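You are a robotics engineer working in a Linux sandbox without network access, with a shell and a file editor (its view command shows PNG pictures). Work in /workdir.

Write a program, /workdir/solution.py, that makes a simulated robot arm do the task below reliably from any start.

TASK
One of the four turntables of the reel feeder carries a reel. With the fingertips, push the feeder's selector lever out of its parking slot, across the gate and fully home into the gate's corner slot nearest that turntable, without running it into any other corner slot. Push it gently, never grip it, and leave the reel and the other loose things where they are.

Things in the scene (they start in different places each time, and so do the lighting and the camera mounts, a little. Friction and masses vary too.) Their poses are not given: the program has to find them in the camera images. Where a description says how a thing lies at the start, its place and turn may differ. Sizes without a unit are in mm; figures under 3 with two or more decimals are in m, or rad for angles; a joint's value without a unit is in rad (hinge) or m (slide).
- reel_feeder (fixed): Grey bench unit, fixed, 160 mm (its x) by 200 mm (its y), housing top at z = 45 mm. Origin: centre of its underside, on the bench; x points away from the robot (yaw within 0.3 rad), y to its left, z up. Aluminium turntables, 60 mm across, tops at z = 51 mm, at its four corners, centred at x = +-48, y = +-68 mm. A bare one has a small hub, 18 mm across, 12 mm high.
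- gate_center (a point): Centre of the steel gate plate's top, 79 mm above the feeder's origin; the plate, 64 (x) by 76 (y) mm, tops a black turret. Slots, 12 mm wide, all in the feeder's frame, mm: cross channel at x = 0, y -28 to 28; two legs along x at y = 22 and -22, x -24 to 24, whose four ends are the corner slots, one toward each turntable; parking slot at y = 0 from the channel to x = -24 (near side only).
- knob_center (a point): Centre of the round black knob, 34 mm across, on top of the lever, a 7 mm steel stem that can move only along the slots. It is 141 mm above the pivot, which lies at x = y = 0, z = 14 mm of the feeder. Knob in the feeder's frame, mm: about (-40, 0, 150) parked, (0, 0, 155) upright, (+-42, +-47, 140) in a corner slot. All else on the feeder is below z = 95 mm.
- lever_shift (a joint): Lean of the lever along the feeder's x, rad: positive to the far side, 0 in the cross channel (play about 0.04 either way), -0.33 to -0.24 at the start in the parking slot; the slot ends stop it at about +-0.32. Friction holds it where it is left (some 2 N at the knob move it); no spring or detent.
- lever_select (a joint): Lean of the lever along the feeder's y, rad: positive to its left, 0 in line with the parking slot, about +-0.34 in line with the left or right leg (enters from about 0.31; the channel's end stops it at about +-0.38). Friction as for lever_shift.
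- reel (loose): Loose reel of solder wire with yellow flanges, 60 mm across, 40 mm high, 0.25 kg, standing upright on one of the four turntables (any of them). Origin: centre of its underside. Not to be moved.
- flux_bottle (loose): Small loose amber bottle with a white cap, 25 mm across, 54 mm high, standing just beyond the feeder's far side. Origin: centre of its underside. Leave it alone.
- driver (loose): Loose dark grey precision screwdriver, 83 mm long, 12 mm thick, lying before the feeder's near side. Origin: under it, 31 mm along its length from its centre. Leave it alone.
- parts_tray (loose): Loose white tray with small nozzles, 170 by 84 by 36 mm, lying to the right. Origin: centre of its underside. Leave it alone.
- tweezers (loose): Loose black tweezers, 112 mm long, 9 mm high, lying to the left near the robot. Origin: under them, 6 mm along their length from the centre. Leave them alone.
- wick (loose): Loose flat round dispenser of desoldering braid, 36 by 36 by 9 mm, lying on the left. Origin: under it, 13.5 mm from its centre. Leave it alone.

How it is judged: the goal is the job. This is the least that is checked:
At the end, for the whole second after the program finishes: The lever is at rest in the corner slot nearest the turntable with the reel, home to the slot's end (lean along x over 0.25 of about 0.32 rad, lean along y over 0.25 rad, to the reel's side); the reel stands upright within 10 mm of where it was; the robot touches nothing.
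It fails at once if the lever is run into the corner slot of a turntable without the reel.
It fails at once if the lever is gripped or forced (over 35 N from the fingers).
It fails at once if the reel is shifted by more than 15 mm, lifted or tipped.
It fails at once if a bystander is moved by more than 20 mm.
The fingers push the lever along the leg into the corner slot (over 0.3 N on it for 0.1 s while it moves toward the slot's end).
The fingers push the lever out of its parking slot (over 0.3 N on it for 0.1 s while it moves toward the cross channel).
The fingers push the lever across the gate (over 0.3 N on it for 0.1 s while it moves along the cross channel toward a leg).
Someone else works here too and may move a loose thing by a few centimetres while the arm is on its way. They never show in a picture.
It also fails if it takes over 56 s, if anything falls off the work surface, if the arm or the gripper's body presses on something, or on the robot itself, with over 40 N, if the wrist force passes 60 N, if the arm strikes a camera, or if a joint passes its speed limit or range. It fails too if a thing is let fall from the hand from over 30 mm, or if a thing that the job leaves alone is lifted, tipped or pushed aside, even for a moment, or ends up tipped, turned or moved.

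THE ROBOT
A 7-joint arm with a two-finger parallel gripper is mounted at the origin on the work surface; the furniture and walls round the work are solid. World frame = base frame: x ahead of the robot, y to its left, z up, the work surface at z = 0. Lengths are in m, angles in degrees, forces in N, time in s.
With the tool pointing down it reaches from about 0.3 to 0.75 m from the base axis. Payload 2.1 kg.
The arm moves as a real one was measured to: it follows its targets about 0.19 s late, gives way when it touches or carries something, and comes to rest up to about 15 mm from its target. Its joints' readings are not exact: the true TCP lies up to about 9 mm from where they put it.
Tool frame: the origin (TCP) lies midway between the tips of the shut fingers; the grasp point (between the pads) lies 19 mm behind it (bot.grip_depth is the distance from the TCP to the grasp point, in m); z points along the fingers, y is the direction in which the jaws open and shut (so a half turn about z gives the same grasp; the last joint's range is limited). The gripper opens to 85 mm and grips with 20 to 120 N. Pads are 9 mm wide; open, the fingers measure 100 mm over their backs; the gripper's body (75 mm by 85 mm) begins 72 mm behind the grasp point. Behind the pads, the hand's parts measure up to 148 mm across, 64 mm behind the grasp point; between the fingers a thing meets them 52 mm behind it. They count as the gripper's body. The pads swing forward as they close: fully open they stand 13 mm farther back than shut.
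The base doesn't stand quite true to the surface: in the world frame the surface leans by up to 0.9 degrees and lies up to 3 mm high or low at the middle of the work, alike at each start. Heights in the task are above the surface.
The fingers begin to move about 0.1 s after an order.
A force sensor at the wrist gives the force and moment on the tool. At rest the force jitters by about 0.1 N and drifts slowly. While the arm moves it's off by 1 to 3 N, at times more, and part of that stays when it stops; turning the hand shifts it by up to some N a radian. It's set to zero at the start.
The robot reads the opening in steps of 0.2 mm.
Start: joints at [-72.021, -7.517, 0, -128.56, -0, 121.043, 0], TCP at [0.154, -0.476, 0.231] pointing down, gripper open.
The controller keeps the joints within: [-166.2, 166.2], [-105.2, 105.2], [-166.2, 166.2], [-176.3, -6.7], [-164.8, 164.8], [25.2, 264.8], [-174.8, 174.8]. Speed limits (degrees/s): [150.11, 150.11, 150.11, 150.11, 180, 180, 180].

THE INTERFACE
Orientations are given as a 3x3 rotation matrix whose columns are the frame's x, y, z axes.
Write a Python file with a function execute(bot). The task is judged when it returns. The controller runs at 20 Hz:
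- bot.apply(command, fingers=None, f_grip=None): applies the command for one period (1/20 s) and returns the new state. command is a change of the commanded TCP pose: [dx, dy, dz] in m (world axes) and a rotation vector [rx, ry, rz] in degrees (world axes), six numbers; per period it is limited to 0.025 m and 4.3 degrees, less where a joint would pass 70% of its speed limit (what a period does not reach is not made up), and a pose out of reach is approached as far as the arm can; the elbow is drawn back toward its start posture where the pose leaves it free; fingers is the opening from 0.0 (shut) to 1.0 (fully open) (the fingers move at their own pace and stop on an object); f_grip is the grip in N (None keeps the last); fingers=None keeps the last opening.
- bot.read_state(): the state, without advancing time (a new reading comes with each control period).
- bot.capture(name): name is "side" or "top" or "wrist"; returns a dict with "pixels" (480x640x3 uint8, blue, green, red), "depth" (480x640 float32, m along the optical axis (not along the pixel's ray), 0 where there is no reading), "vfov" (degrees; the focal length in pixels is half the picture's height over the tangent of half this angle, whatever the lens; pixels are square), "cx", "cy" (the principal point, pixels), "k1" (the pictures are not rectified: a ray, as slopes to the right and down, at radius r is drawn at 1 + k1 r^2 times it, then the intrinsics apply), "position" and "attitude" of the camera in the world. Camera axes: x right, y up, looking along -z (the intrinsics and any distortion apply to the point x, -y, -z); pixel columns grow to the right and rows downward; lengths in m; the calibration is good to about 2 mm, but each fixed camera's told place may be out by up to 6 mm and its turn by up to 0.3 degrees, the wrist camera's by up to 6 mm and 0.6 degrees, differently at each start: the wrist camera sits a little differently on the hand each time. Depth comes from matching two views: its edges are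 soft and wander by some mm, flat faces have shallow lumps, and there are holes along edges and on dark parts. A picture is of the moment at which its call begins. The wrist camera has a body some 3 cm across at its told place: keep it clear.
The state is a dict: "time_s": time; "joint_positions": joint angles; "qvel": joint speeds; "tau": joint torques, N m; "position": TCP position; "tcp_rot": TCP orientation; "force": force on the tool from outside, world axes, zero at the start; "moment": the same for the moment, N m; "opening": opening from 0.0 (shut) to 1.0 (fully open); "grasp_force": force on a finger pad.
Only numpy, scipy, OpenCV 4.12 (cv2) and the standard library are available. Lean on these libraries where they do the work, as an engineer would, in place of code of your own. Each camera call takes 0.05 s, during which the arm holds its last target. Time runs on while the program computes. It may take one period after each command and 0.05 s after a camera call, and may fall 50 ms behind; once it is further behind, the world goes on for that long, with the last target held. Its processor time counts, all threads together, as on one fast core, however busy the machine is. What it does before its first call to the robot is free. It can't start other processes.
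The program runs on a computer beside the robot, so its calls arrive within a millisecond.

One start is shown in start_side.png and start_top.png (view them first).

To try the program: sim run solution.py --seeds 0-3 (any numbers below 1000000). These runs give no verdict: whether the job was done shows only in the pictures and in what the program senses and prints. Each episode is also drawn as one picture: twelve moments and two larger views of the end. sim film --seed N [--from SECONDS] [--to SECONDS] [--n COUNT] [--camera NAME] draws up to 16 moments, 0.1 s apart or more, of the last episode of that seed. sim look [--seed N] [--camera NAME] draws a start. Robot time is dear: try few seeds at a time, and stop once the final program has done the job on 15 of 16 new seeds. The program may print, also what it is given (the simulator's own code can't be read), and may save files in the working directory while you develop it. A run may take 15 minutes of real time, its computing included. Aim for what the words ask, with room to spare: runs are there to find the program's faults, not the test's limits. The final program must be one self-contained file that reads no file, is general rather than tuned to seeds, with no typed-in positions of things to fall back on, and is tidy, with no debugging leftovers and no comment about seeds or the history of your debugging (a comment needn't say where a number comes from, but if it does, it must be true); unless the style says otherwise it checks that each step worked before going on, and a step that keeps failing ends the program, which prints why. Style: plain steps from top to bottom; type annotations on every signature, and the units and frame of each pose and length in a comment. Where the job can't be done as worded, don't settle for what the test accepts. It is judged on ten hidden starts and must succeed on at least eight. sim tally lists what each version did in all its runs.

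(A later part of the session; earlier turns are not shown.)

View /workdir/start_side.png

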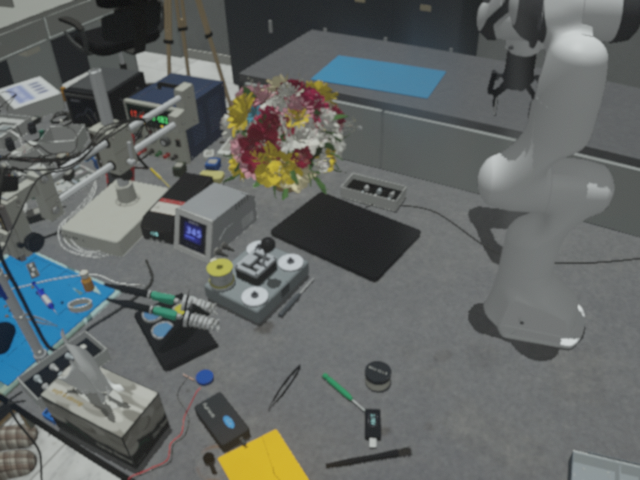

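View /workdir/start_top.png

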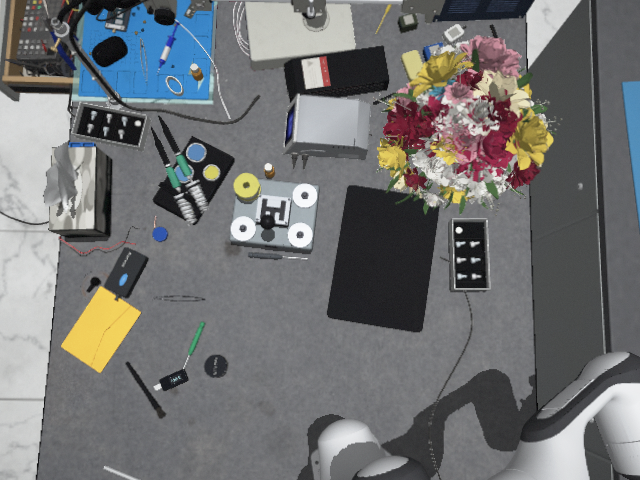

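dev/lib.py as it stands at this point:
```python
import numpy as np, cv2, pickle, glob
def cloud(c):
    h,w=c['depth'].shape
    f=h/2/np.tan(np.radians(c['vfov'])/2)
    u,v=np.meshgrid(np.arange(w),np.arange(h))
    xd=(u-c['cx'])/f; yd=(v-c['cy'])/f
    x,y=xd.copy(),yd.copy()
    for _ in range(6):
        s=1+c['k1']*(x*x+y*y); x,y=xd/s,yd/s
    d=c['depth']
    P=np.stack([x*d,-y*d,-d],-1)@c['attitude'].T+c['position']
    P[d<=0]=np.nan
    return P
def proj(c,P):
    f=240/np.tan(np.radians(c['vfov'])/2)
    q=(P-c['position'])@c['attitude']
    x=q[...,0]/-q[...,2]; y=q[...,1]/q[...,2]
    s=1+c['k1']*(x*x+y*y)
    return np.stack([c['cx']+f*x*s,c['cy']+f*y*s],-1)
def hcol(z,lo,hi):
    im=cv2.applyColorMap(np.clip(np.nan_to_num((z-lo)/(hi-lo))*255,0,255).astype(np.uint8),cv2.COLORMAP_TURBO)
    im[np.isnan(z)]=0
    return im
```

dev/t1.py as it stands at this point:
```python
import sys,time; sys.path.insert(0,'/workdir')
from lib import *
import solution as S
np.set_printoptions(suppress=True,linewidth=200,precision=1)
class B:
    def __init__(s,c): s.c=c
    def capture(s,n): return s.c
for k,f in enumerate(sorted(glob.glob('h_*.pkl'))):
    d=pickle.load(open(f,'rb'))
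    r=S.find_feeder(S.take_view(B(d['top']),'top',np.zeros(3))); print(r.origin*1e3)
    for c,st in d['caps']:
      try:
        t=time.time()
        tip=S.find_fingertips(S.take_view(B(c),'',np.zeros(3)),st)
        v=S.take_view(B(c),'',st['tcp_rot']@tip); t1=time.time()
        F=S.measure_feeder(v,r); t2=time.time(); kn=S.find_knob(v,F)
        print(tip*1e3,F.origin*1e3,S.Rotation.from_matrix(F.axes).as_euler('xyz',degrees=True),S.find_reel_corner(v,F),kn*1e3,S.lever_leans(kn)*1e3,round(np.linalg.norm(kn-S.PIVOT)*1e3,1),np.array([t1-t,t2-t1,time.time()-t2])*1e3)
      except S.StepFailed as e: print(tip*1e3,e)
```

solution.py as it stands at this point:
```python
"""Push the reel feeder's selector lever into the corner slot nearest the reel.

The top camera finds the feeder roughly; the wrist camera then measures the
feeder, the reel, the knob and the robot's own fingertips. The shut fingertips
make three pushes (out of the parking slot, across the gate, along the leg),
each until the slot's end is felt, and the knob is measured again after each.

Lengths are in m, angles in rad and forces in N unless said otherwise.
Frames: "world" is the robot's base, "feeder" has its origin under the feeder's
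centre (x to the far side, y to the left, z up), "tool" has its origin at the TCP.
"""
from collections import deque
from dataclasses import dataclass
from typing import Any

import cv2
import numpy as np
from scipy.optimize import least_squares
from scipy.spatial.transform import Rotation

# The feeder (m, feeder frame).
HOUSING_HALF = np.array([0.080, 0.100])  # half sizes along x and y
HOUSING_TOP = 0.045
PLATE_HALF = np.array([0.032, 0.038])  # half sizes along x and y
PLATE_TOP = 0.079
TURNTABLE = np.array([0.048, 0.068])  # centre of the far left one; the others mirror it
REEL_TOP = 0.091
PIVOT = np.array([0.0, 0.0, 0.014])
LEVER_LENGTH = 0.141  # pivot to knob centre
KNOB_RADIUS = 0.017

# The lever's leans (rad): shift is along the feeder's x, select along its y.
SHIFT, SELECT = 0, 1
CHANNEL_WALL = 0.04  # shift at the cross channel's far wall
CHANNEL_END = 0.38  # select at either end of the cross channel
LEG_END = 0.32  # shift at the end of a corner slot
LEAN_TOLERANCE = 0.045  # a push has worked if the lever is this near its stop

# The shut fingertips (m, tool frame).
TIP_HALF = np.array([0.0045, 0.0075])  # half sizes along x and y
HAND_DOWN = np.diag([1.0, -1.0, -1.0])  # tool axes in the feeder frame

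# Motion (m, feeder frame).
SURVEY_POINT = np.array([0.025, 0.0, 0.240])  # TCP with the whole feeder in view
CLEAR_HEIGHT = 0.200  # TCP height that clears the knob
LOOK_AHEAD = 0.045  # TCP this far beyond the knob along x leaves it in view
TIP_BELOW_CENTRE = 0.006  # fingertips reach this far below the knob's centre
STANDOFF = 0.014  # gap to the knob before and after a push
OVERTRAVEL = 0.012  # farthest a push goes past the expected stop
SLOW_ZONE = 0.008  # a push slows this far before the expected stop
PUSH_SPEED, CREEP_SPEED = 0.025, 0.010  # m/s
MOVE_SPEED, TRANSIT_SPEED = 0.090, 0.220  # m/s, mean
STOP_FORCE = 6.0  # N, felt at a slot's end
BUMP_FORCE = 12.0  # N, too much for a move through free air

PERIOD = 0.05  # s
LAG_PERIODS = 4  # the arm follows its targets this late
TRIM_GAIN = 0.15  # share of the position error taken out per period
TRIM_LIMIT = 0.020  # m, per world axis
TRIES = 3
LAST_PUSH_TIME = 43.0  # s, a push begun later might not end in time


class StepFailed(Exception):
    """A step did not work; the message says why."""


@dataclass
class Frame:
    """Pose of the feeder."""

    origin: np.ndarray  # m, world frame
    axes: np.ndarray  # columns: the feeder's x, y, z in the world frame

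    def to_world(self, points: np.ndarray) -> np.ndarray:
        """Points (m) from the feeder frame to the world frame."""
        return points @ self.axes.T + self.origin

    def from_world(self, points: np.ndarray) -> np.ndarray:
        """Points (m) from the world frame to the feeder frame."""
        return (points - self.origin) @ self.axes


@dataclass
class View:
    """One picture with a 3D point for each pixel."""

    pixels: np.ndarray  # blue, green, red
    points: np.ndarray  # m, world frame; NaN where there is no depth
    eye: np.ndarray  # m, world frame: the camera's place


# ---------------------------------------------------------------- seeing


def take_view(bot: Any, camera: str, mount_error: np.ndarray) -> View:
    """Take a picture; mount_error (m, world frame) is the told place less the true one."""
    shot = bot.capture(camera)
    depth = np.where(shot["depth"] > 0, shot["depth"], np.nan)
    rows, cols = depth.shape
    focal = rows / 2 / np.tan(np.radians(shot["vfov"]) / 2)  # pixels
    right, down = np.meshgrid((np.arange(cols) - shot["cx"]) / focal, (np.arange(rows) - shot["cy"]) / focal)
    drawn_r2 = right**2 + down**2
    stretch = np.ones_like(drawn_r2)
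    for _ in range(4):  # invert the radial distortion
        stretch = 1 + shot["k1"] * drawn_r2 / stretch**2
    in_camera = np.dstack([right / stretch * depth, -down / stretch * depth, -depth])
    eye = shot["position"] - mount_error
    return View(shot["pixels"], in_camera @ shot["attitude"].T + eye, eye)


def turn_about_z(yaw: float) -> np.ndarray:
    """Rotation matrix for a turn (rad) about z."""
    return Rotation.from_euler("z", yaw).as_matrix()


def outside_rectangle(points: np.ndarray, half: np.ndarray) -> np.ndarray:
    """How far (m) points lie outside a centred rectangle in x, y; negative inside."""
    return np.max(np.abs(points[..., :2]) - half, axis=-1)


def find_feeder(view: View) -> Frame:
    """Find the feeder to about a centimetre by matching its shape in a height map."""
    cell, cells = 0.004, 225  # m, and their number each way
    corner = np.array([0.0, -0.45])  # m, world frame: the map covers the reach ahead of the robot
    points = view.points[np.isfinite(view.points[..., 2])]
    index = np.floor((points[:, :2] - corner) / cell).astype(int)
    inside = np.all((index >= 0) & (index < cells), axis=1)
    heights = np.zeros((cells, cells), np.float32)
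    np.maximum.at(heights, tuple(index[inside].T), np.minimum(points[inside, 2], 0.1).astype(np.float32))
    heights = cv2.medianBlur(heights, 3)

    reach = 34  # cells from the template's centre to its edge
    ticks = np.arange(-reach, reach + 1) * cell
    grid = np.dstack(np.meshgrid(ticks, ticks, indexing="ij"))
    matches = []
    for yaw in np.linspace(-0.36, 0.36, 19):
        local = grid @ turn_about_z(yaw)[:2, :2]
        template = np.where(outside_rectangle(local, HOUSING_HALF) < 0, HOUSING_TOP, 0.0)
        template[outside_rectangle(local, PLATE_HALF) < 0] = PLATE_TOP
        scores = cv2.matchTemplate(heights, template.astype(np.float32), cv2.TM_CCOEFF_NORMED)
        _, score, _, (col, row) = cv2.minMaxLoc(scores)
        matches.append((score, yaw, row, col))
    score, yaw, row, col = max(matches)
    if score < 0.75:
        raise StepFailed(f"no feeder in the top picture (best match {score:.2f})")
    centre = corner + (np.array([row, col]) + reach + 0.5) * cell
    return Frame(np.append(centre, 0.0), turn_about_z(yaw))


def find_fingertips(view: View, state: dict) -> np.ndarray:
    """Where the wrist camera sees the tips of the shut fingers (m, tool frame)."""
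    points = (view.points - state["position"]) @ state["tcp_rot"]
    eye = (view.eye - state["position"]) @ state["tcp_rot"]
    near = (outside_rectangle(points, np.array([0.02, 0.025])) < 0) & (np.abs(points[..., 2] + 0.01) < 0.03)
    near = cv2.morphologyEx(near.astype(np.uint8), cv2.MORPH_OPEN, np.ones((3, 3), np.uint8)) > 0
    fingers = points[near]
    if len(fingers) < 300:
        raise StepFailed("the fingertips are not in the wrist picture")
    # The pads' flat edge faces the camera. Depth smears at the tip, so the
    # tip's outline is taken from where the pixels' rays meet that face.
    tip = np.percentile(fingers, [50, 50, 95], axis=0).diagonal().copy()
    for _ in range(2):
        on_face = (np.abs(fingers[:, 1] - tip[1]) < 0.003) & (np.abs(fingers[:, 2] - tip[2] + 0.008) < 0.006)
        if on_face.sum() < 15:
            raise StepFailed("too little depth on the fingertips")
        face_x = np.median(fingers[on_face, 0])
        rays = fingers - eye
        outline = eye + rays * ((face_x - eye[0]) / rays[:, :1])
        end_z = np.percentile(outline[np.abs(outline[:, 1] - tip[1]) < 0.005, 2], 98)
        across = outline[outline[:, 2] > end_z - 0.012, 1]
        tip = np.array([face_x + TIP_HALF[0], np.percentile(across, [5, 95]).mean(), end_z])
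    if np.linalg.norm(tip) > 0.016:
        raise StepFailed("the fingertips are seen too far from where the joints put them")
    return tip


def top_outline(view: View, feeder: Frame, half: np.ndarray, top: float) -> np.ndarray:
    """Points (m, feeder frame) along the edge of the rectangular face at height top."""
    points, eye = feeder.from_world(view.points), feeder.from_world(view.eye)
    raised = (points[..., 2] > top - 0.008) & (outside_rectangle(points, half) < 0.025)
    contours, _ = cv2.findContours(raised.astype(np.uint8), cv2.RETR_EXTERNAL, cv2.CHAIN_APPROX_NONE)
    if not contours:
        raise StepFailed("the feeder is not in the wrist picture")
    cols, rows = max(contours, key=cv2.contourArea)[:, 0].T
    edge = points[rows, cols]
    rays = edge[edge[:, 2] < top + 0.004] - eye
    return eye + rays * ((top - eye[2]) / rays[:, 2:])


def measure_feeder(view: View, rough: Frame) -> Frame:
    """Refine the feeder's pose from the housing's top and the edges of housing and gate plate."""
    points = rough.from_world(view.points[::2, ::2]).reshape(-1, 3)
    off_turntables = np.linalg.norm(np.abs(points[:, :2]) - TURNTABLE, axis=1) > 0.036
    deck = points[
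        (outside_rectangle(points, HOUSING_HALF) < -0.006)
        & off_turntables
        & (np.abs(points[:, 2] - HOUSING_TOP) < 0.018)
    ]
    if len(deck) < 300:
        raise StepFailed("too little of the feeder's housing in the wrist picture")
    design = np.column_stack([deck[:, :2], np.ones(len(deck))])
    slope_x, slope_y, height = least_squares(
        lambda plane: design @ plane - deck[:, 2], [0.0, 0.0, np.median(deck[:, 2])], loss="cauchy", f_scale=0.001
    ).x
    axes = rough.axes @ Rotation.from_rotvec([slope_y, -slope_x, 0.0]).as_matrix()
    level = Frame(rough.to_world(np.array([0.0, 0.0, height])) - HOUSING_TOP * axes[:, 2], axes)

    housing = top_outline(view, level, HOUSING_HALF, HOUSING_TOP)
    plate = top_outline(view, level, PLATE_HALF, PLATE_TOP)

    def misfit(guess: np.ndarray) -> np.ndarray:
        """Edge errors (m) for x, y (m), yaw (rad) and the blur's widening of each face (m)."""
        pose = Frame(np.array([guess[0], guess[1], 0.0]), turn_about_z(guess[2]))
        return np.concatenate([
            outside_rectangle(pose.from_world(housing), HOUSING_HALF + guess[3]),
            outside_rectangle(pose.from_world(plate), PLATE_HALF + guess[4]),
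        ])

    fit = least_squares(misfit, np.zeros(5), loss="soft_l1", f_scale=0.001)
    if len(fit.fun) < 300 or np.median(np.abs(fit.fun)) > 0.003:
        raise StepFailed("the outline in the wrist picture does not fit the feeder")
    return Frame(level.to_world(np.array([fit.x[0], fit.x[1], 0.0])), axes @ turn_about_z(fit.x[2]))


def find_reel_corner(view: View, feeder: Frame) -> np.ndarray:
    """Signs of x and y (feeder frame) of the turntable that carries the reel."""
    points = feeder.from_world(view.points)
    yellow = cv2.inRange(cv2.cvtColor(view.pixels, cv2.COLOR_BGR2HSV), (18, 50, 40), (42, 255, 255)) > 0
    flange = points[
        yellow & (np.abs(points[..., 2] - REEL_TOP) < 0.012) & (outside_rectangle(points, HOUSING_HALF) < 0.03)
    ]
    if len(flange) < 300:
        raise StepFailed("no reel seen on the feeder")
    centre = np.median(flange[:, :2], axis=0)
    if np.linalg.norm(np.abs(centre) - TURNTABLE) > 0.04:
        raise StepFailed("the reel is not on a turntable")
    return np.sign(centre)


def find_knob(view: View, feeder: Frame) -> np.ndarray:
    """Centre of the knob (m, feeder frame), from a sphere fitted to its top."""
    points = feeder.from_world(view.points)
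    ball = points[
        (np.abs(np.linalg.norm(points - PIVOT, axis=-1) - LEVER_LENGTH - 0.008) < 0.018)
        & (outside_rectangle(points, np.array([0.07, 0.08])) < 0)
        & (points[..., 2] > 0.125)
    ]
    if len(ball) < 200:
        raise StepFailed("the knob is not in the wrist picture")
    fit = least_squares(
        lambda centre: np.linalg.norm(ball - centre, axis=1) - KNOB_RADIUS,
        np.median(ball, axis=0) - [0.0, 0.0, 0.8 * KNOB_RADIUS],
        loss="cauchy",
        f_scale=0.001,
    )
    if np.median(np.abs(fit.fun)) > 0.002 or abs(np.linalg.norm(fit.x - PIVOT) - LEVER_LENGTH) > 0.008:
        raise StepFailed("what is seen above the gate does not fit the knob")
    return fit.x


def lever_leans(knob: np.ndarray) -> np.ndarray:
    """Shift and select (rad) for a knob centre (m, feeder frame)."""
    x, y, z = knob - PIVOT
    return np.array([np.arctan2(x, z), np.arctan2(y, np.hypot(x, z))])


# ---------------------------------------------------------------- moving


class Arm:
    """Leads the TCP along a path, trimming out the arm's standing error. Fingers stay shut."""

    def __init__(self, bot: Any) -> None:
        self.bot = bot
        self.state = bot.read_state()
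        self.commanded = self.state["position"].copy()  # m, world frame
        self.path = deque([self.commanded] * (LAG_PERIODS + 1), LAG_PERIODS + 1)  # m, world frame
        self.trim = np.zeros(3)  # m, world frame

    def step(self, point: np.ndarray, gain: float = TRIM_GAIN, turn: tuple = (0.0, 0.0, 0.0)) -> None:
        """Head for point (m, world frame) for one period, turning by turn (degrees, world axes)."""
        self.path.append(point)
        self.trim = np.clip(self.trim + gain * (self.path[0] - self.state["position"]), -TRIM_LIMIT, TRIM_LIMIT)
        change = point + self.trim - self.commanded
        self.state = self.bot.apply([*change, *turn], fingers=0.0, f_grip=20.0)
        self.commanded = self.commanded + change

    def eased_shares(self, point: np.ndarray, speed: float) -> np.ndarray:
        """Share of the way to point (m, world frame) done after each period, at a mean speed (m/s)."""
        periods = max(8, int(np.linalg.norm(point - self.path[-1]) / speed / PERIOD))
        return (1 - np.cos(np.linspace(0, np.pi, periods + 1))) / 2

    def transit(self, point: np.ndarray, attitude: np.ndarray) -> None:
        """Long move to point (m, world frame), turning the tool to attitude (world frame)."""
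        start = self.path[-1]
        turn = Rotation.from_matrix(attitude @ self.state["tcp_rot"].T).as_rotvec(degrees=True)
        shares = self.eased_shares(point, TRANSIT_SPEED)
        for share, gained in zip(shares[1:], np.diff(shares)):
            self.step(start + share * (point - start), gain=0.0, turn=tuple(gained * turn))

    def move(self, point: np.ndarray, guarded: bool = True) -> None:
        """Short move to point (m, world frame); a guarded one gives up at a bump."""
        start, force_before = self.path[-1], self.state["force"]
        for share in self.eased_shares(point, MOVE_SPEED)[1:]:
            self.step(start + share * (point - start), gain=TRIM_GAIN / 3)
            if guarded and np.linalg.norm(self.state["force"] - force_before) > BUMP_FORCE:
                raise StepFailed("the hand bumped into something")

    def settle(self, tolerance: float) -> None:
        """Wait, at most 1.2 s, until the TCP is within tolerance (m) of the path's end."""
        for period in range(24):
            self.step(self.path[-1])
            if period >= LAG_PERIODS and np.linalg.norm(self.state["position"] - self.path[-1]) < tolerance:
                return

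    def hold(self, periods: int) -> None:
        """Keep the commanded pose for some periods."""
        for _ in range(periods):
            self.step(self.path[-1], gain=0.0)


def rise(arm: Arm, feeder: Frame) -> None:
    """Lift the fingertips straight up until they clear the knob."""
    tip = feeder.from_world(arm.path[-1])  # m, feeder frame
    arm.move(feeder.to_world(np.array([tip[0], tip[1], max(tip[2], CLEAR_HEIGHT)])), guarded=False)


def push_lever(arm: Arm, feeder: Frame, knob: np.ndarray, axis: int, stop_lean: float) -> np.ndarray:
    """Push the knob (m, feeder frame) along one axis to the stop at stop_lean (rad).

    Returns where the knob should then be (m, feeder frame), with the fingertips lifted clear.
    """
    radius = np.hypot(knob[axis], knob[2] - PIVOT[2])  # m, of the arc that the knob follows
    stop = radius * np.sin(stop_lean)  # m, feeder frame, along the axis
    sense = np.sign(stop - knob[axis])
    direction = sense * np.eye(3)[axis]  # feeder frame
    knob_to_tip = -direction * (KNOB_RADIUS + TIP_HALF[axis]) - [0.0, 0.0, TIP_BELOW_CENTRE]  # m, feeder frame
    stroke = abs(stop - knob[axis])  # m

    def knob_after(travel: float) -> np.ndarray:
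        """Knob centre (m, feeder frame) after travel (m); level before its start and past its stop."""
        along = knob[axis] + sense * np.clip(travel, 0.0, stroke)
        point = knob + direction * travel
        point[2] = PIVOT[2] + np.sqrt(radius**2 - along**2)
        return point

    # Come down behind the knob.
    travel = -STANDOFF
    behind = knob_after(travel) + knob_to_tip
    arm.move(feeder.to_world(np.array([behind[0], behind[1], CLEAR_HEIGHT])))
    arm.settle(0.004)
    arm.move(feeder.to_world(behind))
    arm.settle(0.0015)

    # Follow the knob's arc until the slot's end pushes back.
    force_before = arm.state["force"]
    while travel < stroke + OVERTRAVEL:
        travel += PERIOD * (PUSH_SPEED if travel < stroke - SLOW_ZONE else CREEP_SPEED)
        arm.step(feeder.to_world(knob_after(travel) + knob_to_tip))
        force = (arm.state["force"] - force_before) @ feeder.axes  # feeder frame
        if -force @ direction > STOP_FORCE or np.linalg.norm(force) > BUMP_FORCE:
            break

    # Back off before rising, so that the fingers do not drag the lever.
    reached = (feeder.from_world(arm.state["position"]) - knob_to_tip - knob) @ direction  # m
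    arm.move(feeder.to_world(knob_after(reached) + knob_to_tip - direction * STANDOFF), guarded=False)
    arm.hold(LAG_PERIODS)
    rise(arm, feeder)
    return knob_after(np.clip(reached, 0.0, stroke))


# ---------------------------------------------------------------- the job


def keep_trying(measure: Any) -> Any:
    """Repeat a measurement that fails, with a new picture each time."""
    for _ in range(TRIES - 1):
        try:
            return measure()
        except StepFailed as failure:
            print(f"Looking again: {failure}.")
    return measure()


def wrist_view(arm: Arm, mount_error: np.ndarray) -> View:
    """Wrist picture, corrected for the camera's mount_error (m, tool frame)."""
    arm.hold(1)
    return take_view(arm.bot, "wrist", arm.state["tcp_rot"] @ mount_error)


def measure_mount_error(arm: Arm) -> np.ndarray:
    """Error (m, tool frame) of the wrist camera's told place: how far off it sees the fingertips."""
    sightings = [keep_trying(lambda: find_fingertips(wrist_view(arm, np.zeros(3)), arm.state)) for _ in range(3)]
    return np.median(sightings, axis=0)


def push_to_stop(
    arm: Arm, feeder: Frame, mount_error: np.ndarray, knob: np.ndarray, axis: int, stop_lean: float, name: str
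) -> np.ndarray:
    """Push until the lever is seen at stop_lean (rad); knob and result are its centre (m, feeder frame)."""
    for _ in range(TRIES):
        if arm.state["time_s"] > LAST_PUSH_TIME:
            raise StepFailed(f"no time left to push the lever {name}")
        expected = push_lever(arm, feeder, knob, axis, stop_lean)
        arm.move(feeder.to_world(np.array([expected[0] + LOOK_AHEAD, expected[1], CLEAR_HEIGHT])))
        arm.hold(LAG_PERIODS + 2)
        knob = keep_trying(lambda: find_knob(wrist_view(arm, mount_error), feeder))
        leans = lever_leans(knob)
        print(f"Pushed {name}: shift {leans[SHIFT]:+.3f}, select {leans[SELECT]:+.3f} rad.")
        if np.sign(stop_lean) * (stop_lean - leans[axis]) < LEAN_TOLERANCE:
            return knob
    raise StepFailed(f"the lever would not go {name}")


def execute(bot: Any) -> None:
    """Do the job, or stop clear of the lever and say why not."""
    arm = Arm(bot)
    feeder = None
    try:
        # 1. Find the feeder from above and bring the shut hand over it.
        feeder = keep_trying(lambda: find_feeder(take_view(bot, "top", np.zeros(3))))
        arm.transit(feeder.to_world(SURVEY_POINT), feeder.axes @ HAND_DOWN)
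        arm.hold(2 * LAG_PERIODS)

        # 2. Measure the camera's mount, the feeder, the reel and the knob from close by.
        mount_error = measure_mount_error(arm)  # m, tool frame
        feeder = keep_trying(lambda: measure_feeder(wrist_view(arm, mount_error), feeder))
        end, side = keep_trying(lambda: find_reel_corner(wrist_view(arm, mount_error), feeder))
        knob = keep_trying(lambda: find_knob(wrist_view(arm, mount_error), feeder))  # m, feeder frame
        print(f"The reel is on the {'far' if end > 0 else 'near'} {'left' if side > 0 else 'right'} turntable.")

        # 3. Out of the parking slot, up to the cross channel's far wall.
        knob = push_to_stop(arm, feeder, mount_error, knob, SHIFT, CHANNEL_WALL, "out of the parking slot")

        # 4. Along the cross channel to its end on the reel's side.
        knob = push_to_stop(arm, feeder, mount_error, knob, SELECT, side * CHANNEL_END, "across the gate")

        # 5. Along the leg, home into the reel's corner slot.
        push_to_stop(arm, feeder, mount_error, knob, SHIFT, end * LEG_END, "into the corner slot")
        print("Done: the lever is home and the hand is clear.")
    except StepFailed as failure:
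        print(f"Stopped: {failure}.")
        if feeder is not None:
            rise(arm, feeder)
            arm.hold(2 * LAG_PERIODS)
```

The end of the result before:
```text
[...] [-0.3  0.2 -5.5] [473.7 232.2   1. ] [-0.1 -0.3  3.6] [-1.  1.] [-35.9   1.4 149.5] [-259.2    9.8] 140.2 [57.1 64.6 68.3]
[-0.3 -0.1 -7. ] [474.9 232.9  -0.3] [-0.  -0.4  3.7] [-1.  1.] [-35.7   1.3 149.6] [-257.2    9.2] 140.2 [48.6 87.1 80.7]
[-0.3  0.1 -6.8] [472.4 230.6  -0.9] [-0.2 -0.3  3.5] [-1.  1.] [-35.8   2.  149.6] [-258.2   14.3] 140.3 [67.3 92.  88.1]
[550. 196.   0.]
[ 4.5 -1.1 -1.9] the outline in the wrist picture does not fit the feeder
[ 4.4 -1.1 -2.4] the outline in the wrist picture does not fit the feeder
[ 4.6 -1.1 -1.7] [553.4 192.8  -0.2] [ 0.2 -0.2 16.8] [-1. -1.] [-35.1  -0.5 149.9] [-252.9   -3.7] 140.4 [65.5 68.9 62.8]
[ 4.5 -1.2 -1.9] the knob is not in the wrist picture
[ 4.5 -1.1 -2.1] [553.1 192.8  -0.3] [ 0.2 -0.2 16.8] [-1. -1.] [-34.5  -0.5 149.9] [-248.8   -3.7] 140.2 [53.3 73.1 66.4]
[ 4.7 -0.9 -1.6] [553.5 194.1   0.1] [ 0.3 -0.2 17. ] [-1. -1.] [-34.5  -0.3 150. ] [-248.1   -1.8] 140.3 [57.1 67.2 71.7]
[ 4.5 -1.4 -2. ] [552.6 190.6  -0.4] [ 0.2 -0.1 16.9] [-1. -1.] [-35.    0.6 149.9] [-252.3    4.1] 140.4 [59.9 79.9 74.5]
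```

```bash
cd /workdir/dev; cat > t2.py <<'E'
import sys,time; sys.path.insert(0,'/workdir')
from lib import *
import solution as S
class B:
    def __init__(s,c): s.c=c
    def capture(s,n): return s.c
orig=S.top_outline; ims=[]
def to(v,f,h,t):
    p=orig(v,f,h,t)
    for q in p: cv2.circle(im,(int(300+q[1]*2400),int(240+q[0]*2400)),1,(255,255,255),-1)
    cv2.rectangle(im,(int(300-h[1]*2400),int(240-h[0]*2400)),(int(300+h[1]*2400),int(240+h[0]*2400)),(0,0,255))
    return p
S.top_outline=to
for k,f in enumerate(sorted(glob.glob('h_*.pkl'))):
    d=pickle.load(open(f,'rb'))
    r=S.find_feeder(S.take_view(B(d['top']),'top',np.zeros(3))); row=[]
    for c,st in d['caps'][:3]:
        im=np.zeros((480,600,3),np.uint8)
        tip=S.find_fingertips(S.take_view(B(c),'',np.zeros(3)),st)
        v=S.take_view(B(c),'',st['tcp_rot']@tip)
        try: S.measure_feeder(v,r)
        except S.StepFailed as e: print(e)
        row.append(im)
    ims.append(np.hstack(row))
cv2.imwrite('a.png',np.vstack(ims))
E
python3 t2.py
```

View /workdir/dev/a.png

```text
the outline in the wrist picture does not fit the feeder
the outline in the wrist picture does not fit the feeder
the outline in the wrist picture does not fit the feeder
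```

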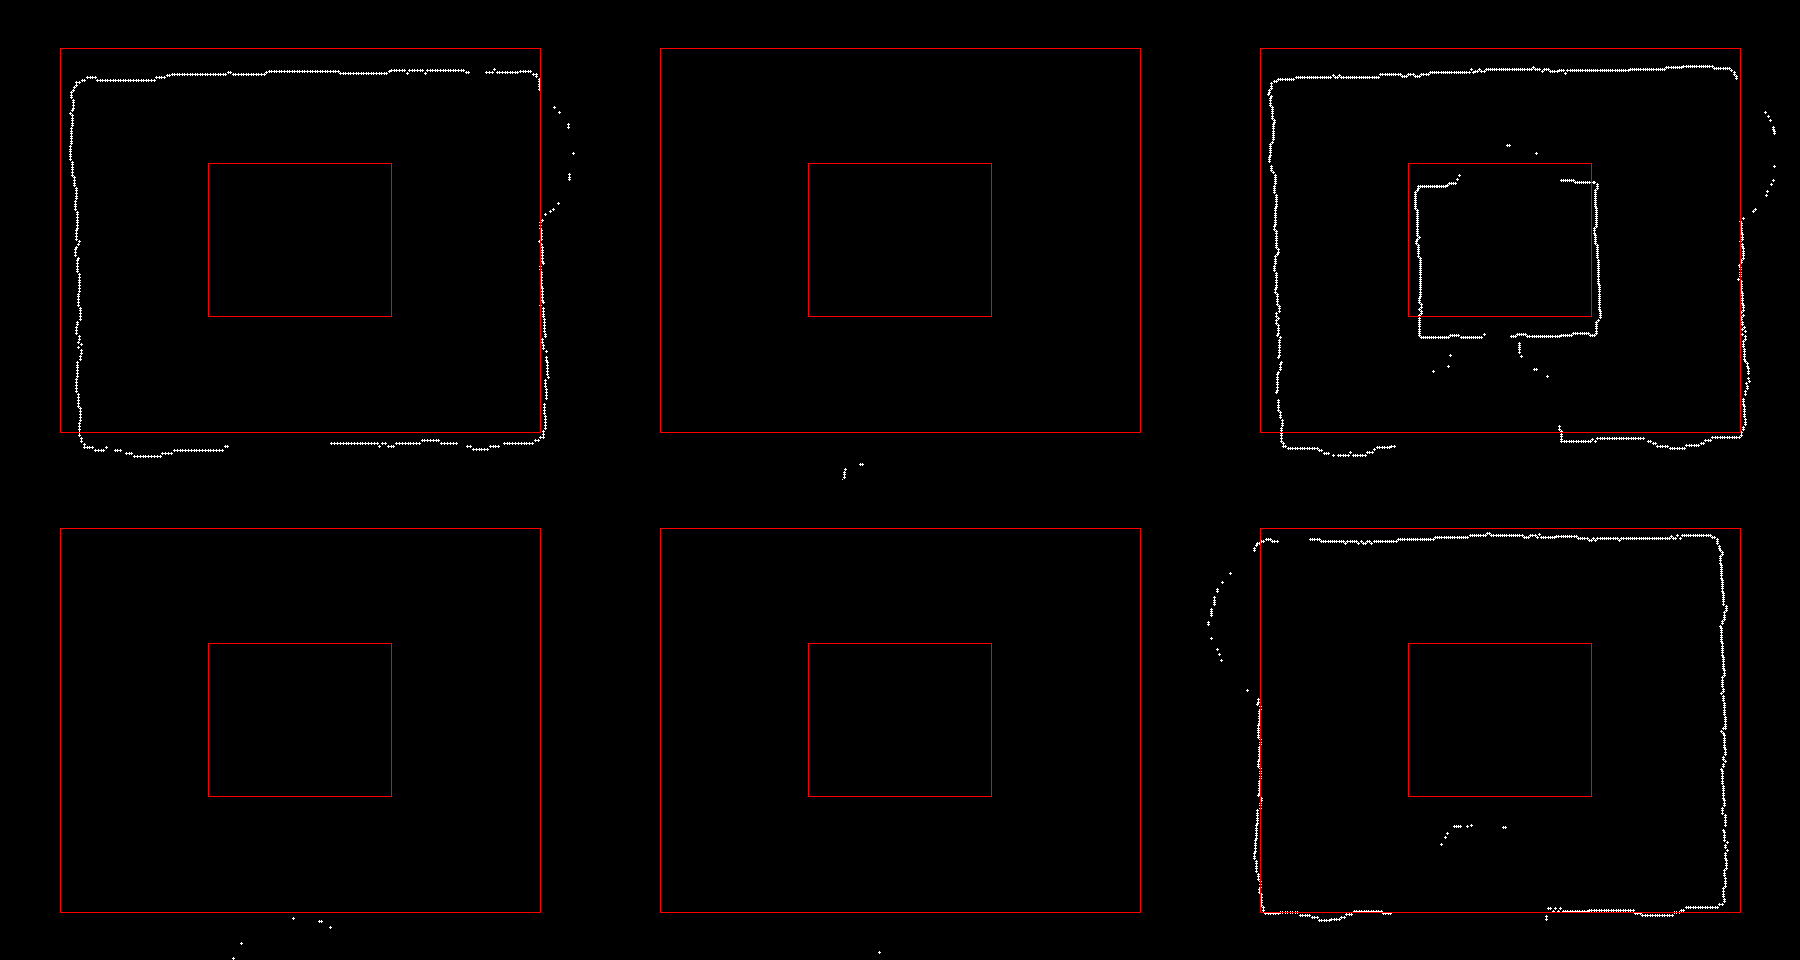

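```bash
cd /workdir; python3 - <<'E'
s=open('solution.py').read()
s=s.replace('''    if not contours:
        raise StepFailed("the feeder is not in the wrist picture")
    cols, rows = max(contours, key=cv2.contourArea)[:, 0].T
    edge = points[rows, cols]
    rays = edge[edge[:, 2] < top + 0.004] - eye
''','''    contours = [contour for contour in contours if cv2.contourArea(contour) > 1000]
    if not contours:
        raise StepFailed("the feeder is not in the wrist picture")
    cols, rows = np.vstack(contours)[:, 0].T
    edge = points[rows, cols]
    rays = edge[edge[:, 2] < top + 0.004] - eye  # higher edges belong to knob, reel or hand
''')
open('solution.py','w').write(s)
E
cat > dev/wrap.txt <<'E'

import pickle, time as _t
_ex=execute; _pl=push_lever; _fk=find_knob; _mm=measure_mount_error
_L=dict(log=[],caps=[],push=[])
class _B:
    def __init__(s,b): s.b=b; s.c=np.zeros(3)
    def read_state(s): return s.b.read_state()
    def capture(s,n):
        c=s.b.capture(n); _L['caps'].append((n,c,s.b.read_state())); return c
    def apply(s,c,**k):
        st=s.b.apply(c,**k); s.c=s.c+c[:3]
        _L['log'].append(np.r_[st['time_s'],_L['arm'].path[-1] if 'arm' in _L else np.zeros(3),st['position'],st['force'],st['grasp_force']]); return st
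def push_lever(arm,f,knob,axis,stop):
    _L['F']=(f.origin,f.axes); n=len(_L['log']); r=_pl(arm,f,knob,axis,stop); _L['push'].append((n,len(_L['log']),knob,axis,stop))
    lg=np.array(_L['log'][n:]); print('   t %.1f-%.1f'%(lg[0,0],lg[-1,0]),'knob',(knob*1e3).round(1),'exp',(r*1e3).round(1),'peakF',np.abs((lg[:,7:10]-lg[0,7:10])@f.axes).max(0).round(1)); return r
def measure_mount_error(arm):
    _L['arm']=arm; r=_mm(arm); print('   mount',(r*1e3).round(1)); return r
def execute(bot):
    _ex(_B(bot)); _L.pop('arm',None)
    pickle.dump(_L,open('/workdir/dev/r_%d.pkl'%(_t.time()*1000),'wb'))
E
(cd dev; python3 t1.py); cat solution.py dev/wrap.txt > dev/logged.py; sim run dev/logged.py --seeds 0
```

```text
[466. 228.   0.]
[-0.3  0.2 -7. ] [474.7 232.1  -0.2] [-0.1 -0.4  3.6] [-1.  1.] [-35.9   1.3 149.5] [-258.7    9.4] 140.2 [89.  91.2 77.6]
[-0.4  0.2 -7.2] [474.6 231.   -1.3] [-0.1 -0.2  3.6] [-1.  1.] [-36.6   1.4 149.4] [-264.2    9.6] 140.3 [73.9 87.2 80.9]
[-0.2 -0.  -6.7] [473.8 232.1  -0.4] [-0.1 -0.4  3.8] [-1.  1.] [-35.8   1.5 149.5] [-258.2   10.9] 140.2 [68.3 92.3 84.4]
[-0.4  0.1 -5.9] [470.3 234.5   1.5] [-0.  -0.4  3.8] [-1.  1.] [-32.7   0.4 151. ] [-234.4    3.1] 140.8 [69.6 77.1 71.4]
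[-0.3  0.2 -5.5] [473.6 232.3   1. ] [-0.1 -0.3  3.7] [-1.  1.] [-35.8   1.3 149.5] [-258.4    9.3] 140.2 [63.7 78.3 72.6]
[-0.3 -0.1 -7. ] [475.  232.8  -0.3] [-0.  -0.4  3.7] [-1.  1.] [-35.7   1.4 149.6] [-257.6    9.7] 140.2 [69.2 87.7 81.3]
[-0.3  0.1 -6.8] [472.4 230.8  -0.9] [-0.2 -0.3  3.6] [-1.  1.] [-35.9   1.8 149.6] [-258.5   12.9] 140.3 [64.3 87.6 83.5]
[550. 196.   0.]
[ 4.5 -1.1 -1.9] [553.8 193.   -0.2] [ 0.3 -0.2 17. ] [-1. -1.] [-35.1  -0.1 149.8] [-252.6   -0.5] 140.3 [67.6 78.4 72.9]
[ 4.4 -1.1 -2.4] [554.2 192.3  -1.2] [ 0.2 -0.1 16.7] [-1. -1.] [-35.5  -0.2 150.1] [-255.5   -1.5] 140.6 [68.6 83.6 79. ]
[ 4.6 -1.1 -1.7] [553.4 192.6  -0.2] [ 0.2 -0.2 16.8] [-1. -1.] [-35.2  -0.3 149.9] [-253.2   -2.3] 140.4 [66.2 78.  77.3]
[ 4.5 -1.2 -1.9] the knob is not in the wrist picture
[ 4.5 -1.1 -2.1] [553.3 192.7  -0.3] [ 0.2 -0.2 16.8] [-1. -1.] [-34.6  -0.3 149.9] [-249.5   -2.2] 140.3 [46.6 56.6 60.3]
[ 4.7 -0.9 -1.6] [553.8 193.8   0.1] [ 0.3 -0.2 16.9] [-1. -1.] [-34.6   0.1 150. ] [-248.9    0.7] 140.4 [51.3 72.3 89.2]
[ 4.5 -1.4 -2. ] [552.6 190.8  -0.3] [ 0.2 -0.1 16.9] [-1. -1.] [-35.1   0.3 149.9] [-252.7    2.2] 140.4 [66.5 82.5 71.7]
seed 0: ran (31.7 s, 0.3 s of it while the program computed)
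  peaks (forces smoothed over 0.04 s; joint_speed as a share of its limit): {'wrist_N': 10.19, 'joint_speed': 0.23}
  printed:
       mount [ 3.8 -1.4 -5.1]
    The reel is on the near left turntable.
       t 4.6-12.6 knob [-37.7  -1.4 149.9] exp [  4.5  -1.4 155. ] peakF [7.6 2.1 4.8]
    Pushed out of the parking slot: shift +0.049, select +0.018 rad.
       t 14.0-21.5 knob [  6.8   2.5 154.4] exp [  6.8  52.1 144.4] peakF [2.6 7.1 3.3]
    Pushed across the gate: shift +0.059, select +0.366 rad.
       t 22.7-29.5 knob [  7.8  50.5 145.2] exp [-39.2  50.5 139.5] peakF [6.9 1.5 7.3]
    Pushed into the corner slot: shift -0.305, select +0.360 rad.
    Done: the lever is home and the hand is clear.
seed 0 drawn, picture: /workdir/pics/film_7_0.png
1 run
```

View /workdir/pics/film_7_0.png

```bash
cd /workdir/dev; cat > v4.py <<'E'
import sys
from lib import *
np.set_printoptions(suppress=True,linewidth=200,precision=1)
d=pickle.load(open(sorted(glob.glob('r_*.pkl'))[int(sys.argv[1])],'rb')); L=np.array(d['log']); o,A=d['F']
for a,b,k,ax,st in d['push']:
    print('push',k*1e3,ax,st)
    for r in L[a+20:b:3]: print('%.2f'%r[0],(r[1:4]-o)@A*1e3,(r[4:7]-o)@A*1e3,(r[7:10]-L[a+20,7:10])@A,round(r[10],1))
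E
python3 v4.py -1
```

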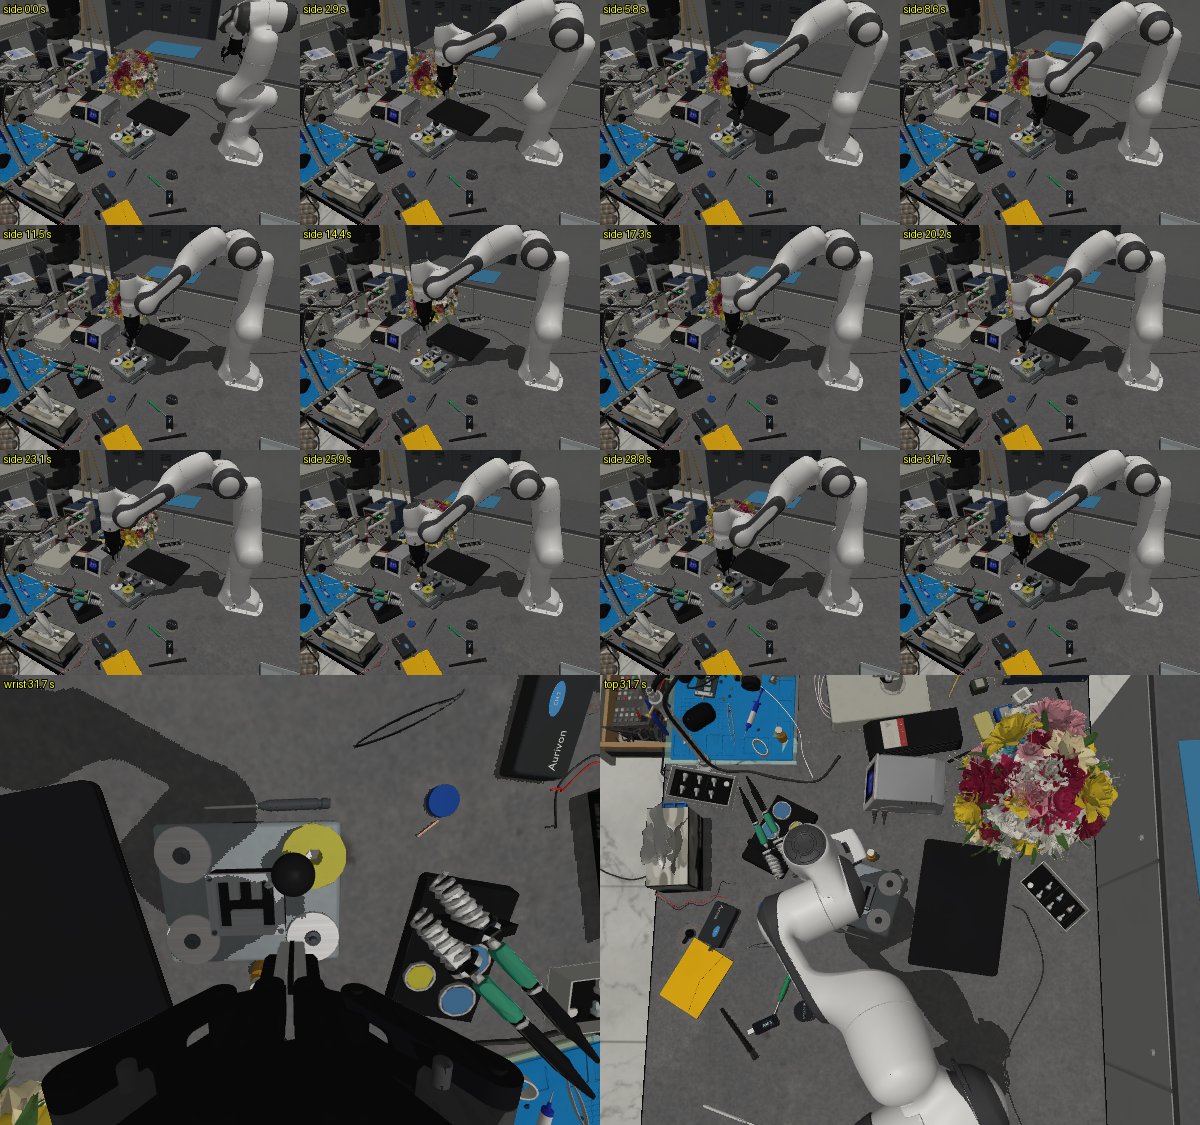

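```text
push [-37.7  -1.4 149.9] 0 0.04
5.62 [-72.7  -1.3 200.2] [-61.8   0.9 202. ] [0. 0. 0.] 0.0
5.78 [-73.2  -1.4 200. ] [-72.6  -2.3 199.1] [ 0.8 -0.7  0.1] 0.0
5.92 [-73.2  -1.4 200. ] [-76.   -4.9 199.1] [ 1.2 -0.2  0.4] 0.0
6.08 [-73.2  -1.4 200. ] [-75.9  -5.4 200.1] [ 1.  -0.1  0.2] 0.0
6.22 [-73.2  -1.4 200. ] [-75.7  -4.8 200.5] [ 1.  -0.5 -0.2] 0.0
6.38 [-73.2  -1.4 199. ] [-76.   -3.6 200.9] [ 1.3 -0.  -0.3] 0.0
6.53 [-73.2  -1.4 186. ] [-76.1  -2.3 201.2] [ 0.8 -0.5  0.1] 0.0
6.67 [-73.2  -1.4 164.7] [-75.5  -0.6 195.5] [ 1.4 -0.2  1.3] 0.0
6.83 [-73.2  -1.4 147.7] [-76.1   0.2 177.3] [ 2.  -0.3  0.5] 0.0
6.97 [-73.2  -1.4 143.9] [-77.   -0.3 155.2] [ 1.2 -0.2 -0.1] 0.0
7.12 [-73.2  -1.4 143.9] [-76.8  -0.7 141.8] [ 0.7 -0.  -0. ] 0.0
7.28 [-73.2  -1.4 143.9] [-75.1  -1.  138.2] [ 1.2 -0.  -0.5] 0.0
7.42 [-73.2  -1.4 143.9] [-74.2  -1.6 138.3] [ 0.9 -0.1 -0.1] 0.0
7.58 [-73.2  -1.4 143.9] [-73.5  -1.7 138.7] [ 1.2  0.1 -0.2] 0.0
7.72 [-73.2  -1.4 143.9] [-72.4  -0.8 139.9] [ 0.7  0.  -0.1] 0.0
7.88 [-73.2  -1.4 143.9] [-71.2   0.4 141.4] [1.2 0.4 0. ] 0.0
8.03 [-73.2  -1.4 143.9] [-70.7   0.9 142.7] [ 1.1 -0.2 -0.2] 0.0
8.18 [-71.9  -1.4 143.9] [-70.3   1.3 144.1] [0.9 0.2 0.1] 0.0
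8.32 [-68.2  -1.4 143.9] [-69.7   1.1 145. ] [ 1.2 -0.6  0.3] 0.0
8.47 [-64.4  -1.4 143.9] [-68.2  -0.5 145.1] [ 0.8 -0.2  0.3] 0.0
8.62 [-60.7  -1.4 143.9] [-66.3  -2.7 145.2] [ 1.4 -0.6 -0.4] 0.0
8.78 [-56.9  -1.4 144.5] [-64.   -4.6 145.6] [ 2.   0.1 -0.2] 0.0
8.93 [-53.2  -1.4 145.4] [-61.3  -4.8 147. ] [-0.5 -0.4 -0.3] 0.6
9.07 [-49.4  -1.4 146.3] [-59.1  -4.2 147.6] [-1.2 -1.6  1.4] 1.2
9.22 [-45.7  -1.4 147. ] [-54.3  -3.7 149.1] [-1.5 -1.7  1.5] 1.4
9.38 [-41.9  -1.4 147.6] [-47.9  -2.4 150.9] [-1.3 -1.3  3.6] 1.7
9.53 [-38.2  -1.4 148.1] [-41.6  -0.6 152.3] [-1.4 -1.   4.4] 1.9
9.68 [-34.4  -1.4 148.5] [-36.4   0.3 152.2] [-0.7 -1.4  4.4] 1.6
9.82 [-30.7  -1.4 148.8] [-32.9   0.5 150.4] [-0.5 -0.3  3.6] 1.5
9.97 [-26.9  -1.4 148.9] [-30.    0.5 148.6] [-1.4  0.   3.5] 1.4
10.12 [-23.2  -1.4 149. ] [-26.9   0.3 147.7] [-0.7  0.6  2.8] 1.3
10.28 [-21.7  -1.4 149.1] [-23.3   0.1 147.6] [-0.7 -0.   3.1] 1.2
10.43 [-20.2  -1.4 149. ] [-20.5  -0.1 147.8] [-0.1  0.6  2.8] 1.1
10.57 [-18.7  -1.4 149. ] [-18.7  -0.3 148. ] [-0.5  0.6  2.7] 1.1
10.72 [-17.2  -1.4 149. ] [-18.2  -0.2 148. ] [-1.3  0.4  2.7] 1.5
10.88 [-15.7  -1.4 148.9] [-18.1  -0.3 148. ] [-1.6  0.9  2.6] 1.6
11.03 [-14.2  -1.4 148.9] [-17.9  -0.4 148.1] [-2.2  1.2  2.5] 1.9
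11.18 [-12.7  -1.4 148.9] [-17.6  -0.5 148.1] [-3.4  1.3  2.3] 2.3
11.32 [-11.2  -1.4 148.9] [-17.3  -0.6 148.2] [-4.6  1.5  2.5] 2.9
11.47 [ -9.7  -1.4 148.9] [-17.   -0.7 148.2] [-5.6  1.8  2.3] 3.6
11.62 [-16.3  -1.4 149. ] [-16.8  -0.8 148.3] [-6.5  1.7  3.5] 4.1
11.78 [-27.9  -1.4 149. ] [-17.3  -0.5 148.2] [-4.   0.3  3.2] 2.9
11.93 [-31.   -1.4 149. ] [-17.8  -0.2 148.1] [-2.  -0.7  4. ] 2.0
12.07 [-31.   -1.4 149. ] [-17.9  -0.3 148.1] [-1.5 -0.   3.3] 1.7
12.22 [-31.   -1.4 157.8] [-17.9  -0.2 148.2] [-1.4 -0.1  2.5] 1.5
12.38 [-31.   -1.4 178.1] [-18.1  -0.4 149.7] [ 0.9  0.4 -1.3] 0.0
12.53 [-31.   -1.4 196. ] [-18.7  -1.7 161.1] [ 0.6  1.  -0.8] 0.0
push [  6.8   2.5 154.4] 1 0.38
14.99 [  6.8 -36.  184.9] [  0.8 -40.3 202.5] [0. 0. 0.] 0.0
15.14 [  6.8 -36.  163.5] [ -1.1 -41.5 194.7] [-0.7  0.3  0.1] 0.0
15.29 [  6.8 -36.  149.5] [ -2.7 -42.6 177.2] [-0.3  0.7 -0.8] 0.0
15.44 [  6.8 -36.  148.4] [ -3.1 -43.  157.6] [ 0.7  0.1 -0.8] 0.0
15.59 [  6.8 -36.  148.4] [ -1.3 -42.  146.6] [ 0.8 -0.2 -0.7] 0.0
15.74 [  6.8 -36.  148.4] [  0.6 -40.9 142.6] [ 0.9  0.3 -0.7] 0.0
15.89 [  6.8 -36.  148.4] [  4.3 -38.6 144. ] [ 0.7  0.3 -1. ] 0.0
16.04 [  6.8 -36.  148.4] [  8.7 -35.9 147.1] [ 0.9 -0.1 -0.4] 0.0
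16.19 [  6.8 -36.  148.4] [ 11.1 -34.4 148.8] [ 0.8  0.3 -0.7] 0.0
16.34 [  6.8 -36.  148.4] [ 11.2 -34.  149. ] [ 0.5  0.  -0.7] 0.0
16.49 [  6.8 -36.  148.4] [ 10.9 -33.7 149. ] [ 0.4  0.1 -0.6] 0.0
16.64 [  6.8 -33.5 148.4] [ 10.8 -33.4 149. ] [ 0.3  0.2 -0.5] 0.0
16.79 [  6.8 -29.8 148.4] [ 10.1 -32.5 149. ] [ 0.4 -0.1 -0.9] 0.0
16.94 [  6.8 -26.  148.4] [  8.8 -30.3 149. ] [ 0.4 -0.3 -0.8] 0.0
17.09 [  6.8 -22.3 148.4] [  7.2 -27.9 149.1] [ 0.6 -0.1 -0.1] 0.0
17.24 [  6.8 -18.5 148.3] [  5.5 -25.4 148.8] [ 0.5 -0.1 -0.4] 0.0
17.39 [  6.8 -14.8 148.1] [  3.6 -23.1 148. ] [ 0.5 -0.2 -0.7] 0.0
17.54 [  6.8 -11.  147.8] [  2.8 -19.5 147.4] [ 0.1 -0.9 -0.1] 0.7
17.69 [  6.8  -7.3 147.4] [  3.4 -16.2 147.6] [-1.9 -2.3  0.7] 1.1
17.84 [  6.8  -3.5 146.9] [  3.8 -11.5 147.5] [-1.5 -1.6  0.6] 1.0
17.99 [  6.8   0.2 146.2] [  4.7  -5.5 147.1] [-1.9 -1.4  0.3] 0.9
18.14 [  6.8   4.  145.5] [  5.9   0.6 146.3] [-2.5 -3.   1.7] 1.4
18.29 [  6.8   7.7 144.7] [  7.1   5.5 145.3] [-1.2 -2.4  1.5] 1.3
18.44 [  6.8  11.5 143.8] [  8.    9.2 144.3] [-1.7 -1.8  0.9] 1.0
18.59 [  6.8  15.2 142.7] [  8.5  12.9 143.6] [-1.1 -1.   0.8] 0.6
18.74 [  6.8  19.  141.5] [  8.7  16.6 143. ] [-0.3 -1.3  0.8] 0.5
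18.89 [  6.8  21.2 140.8] [  8.5  20.  142.4] [ 0.4 -0.8  0.5] 0.5
19.04 [  6.8  22.7 140.3] [  8.3  22.3 141.8] [ 0.3 -1.1  0.4] 0.5
19.19 [  6.8  24.2 139.7] [  8.   23.3 141. ] [ 0.4 -0.9  0.5] 0.5
19.34 [  6.8  25.7 139.2] [  7.5  24.  140.1] [ 0.8 -1.1 -0.2] 0.5
19.49 [  6.8  27.2 138.6] [  7.   25.  139.3] [ 1.3 -1.2  0.2] 0.5
19.64 [  6.8  28.7 138.4] [  6.7  26.4 138.7] [ 0.9 -0.9  0.6] 0.7
19.79 [  6.8  30.2 138.4] [  6.9  27.2 138.5] [ 0.3 -2.4  1.1] 1.3
19.94 [  6.8  31.7 138.4] [  6.9  27.6 138.5] [ 0.3 -3.3  1.3] 1.6
20.09 [  6.8  33.2 138.4] [  7.   28.  138.4] [ 0.1 -4.6  1.8] 2.3
20.24 [  6.8  34.7 138.4] [  7.   28.4 138.3] [-0.2 -5.8  2.2] 2.9
20.39 [  6.8  32.2 138.4] [  7.   28.7 138.3] [-0.  -6.9  2.6] 3.5
20.54 [  6.8  20.9 138.4] [  7.1  28.6 138.3] [-0.7 -5.7  3. ] 2.8
20.69 [  6.8  14.5 138.4] [  7.5  27.9 138.3] [-1.5 -2.6  2. ] 1.4
20.84 [  6.8  14.5 138.4] [  7.8  27.  138. ] [ 0.3 -0.2 -0.5] 0.1
20.99 [  6.8  14.5 142. ] [  7.9  27.  138. ] [ 0.2  0.  -0.6] 0.0
21.14 [  6.8  14.5 158.3] [  8.1  26.7 138.1] [ 0.1  0.3 -0.8] 0.0
21.29 [  6.8  14.5 180.1] [  9.7  26.5 143.9] [ 0.2  0.9 -1.9] 0.0
21.44 [  6.8  14.5 196.5] [ 10.9  25.8 162.8] [-0.2 -0.2 -0.3] 0.0
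push [  7.8  50.5 145.2] 0 -0.32
23.69 [ 43.3  50.5 196.5] [ 43.5  50.8 198.7] [0. 0. 0.] 0.0
23.84 [ 43.3  50.5 180.4] [ 41.2  49.1 198.2] [1.3 0.7 1. ] 0.0
23.99 [ 43.3  50.5 158.8] [ 37.4  46.3 189.8] [0.5 0.3 0.7] 0.0
24.14 [ 43.3  50.5 142.7] [ 35.   44.7 172.4] [0.5 0.6 0.8] 0.0
24.29 [ 43.3  50.5 139.2] [ 34.2  44.3 151.6] [ 1.2  0.4 -0.8] 0.0
24.44 [ 43.3  50.5 139.2] [ 35.1  45.2 138.6] [ 0.3 -0.1 -0.3] 0.0
24.59 [ 43.3  50.5 139.2] [ 36.1  46.1 134.2] [0.8 0.6 0.3] 0.0
24.74 [ 43.3  50.5 139.2] [ 38.8  48.1 135.6] [ 0.1 -0.3 -0.1] 0.0
24.89 [ 43.3  50.5 139.2] [ 42.8  51.1 138.6] [ 0.8  0.8 -0.2] 0.0
25.04 [ 39.5  50.5 139.2] [ 45.3  52.9 140.1] [ 1.1  0.4 -0.1] 0.0
25.19 [ 35.8  50.5 139.2] [ 45.4  53.  140.2] [ 0.9  0.4 -0.1] 0.0
25.34 [ 32.   50.5 139.2] [ 44.4  53.7 139.9] [0.4 0.2 0.2] 0.0
25.49 [ 28.3  50.5 139.3] [ 40.3  54.1 137.2] [1.5 1.1 0. ] 0.0
25.64 [ 24.5  50.5 139.4] [ 33.7  53.1 134.2] [ 0.4  0.5 -0.5] 0.0
25.79 [ 20.8  50.5 139.4] [ 28.7  52.5 135.2] [ 2.4  1.1 -1.3] 0.7
25.94 [ 17.   50.5 139.4] [ 24.1  51.2 137.6] [ 2.8  0.9 -1.1] 0.7
26.09 [ 13.3  50.5 139.2] [ 18.7  50.3 139.7] [ 2.5  0.8 -0.8] 0.8
26.24 [  9.5  50.5 138.9] [ 13.1  50.  140.6] [ 1.9  1.  -0.8] 0.8
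26.39 [  5.8  50.5 138.5] [  8.4  50.1 140.6] [ 3.1  0.7 -0.2] 0.9
26.54 [  2.   50.5 138. ] [  5.1  50.2 140.6] [ 2.8  1.5 -0.1] 1.0
26.69 [ -1.7  50.5 137.4] [  2.4  50.4 140.5] [2.7 1.4 0.7] 1.1
26.84 [ -5.5  50.5 136.6] [ -0.3  50.5 140.3] [2.2 0.6 1.7] 1.3
26.99 [ -9.2  50.5 135.8] [ -3.4  50.6 140. ] [2.9 0.4 2.5] 1.6
27.14 [-13.   50.5 134.8] [ -6.8  50.6 139.7] [4.2 0.2 3.4] 2.0
27.29 [-14.5  50.5 134.4] [-10.4  50.6 139.3] [3.6 0.4 4.2] 1.9
27.44 [-16.   50.5 134. ] [-13.5  50.4 138.5] [3.3 0.4 4.5] 1.9
27.59 [-17.5  50.5 133.5] [-16.4  50.4 136.1] [3.9 0.4 5.7] 2.3
27.74 [-19.   50.5 133.1] [-16.7  50.5 135.5] [4.2 0.  5.9] 2.4
27.89 [-20.5  50.5 132.8] [-16.8  50.6 135.5] [ 5.  -0.3  6.4] 2.7
28.04 [-22.   50.5 132.8] [-17.4  50.6 135.4] [ 5.9 -0.6  6.8] 3.2
28.19 [-23.5  50.5 132.8] [-17.6  50.7 135.3] [ 6.5 -0.8  7.3] 3.7
28.34 [-21.   50.5 132.9] [-17.9  50.7 135.3] [ 7.6 -0.7  7.4] 4.3
28.49 [-10.   50.5 133.3] [-17.7  50.7 135.4] [ 6.9 -0.7  7. ] 3.8
28.64 [ -3.7  50.5 133.5] [-17.3  50.4 135.4] [4.4 1.1 6.6] 2.6
28.79 [ -3.7  50.5 133.5] [-17.   50.1 135.3] [4.2 1.8 5.6] 2.3
28.94 [ -3.7  50.5 136.8] [-17.   50.1 135.1] [4.1 1.9 5.7] 2.2
29.09 [ -3.7  50.5 152.3] [-16.6  50.1 135.3] [2.6 1.  2.7] 1.2
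29.24 [ -3.7  50.5 174.1] [-16.5  49.4 136.9] [ 2.   0.1 -1.9] 0.6
29.39 [ -3.7  50.5 192.7] [-16.3  49.1 147.3] [ 0.1  0.6 -0.8] 0.0
29.54 [ -3.7  50.5 200. ] [-14.1  50.6 169.2] [ 0.2  1.8 -0.7] 0.0
```

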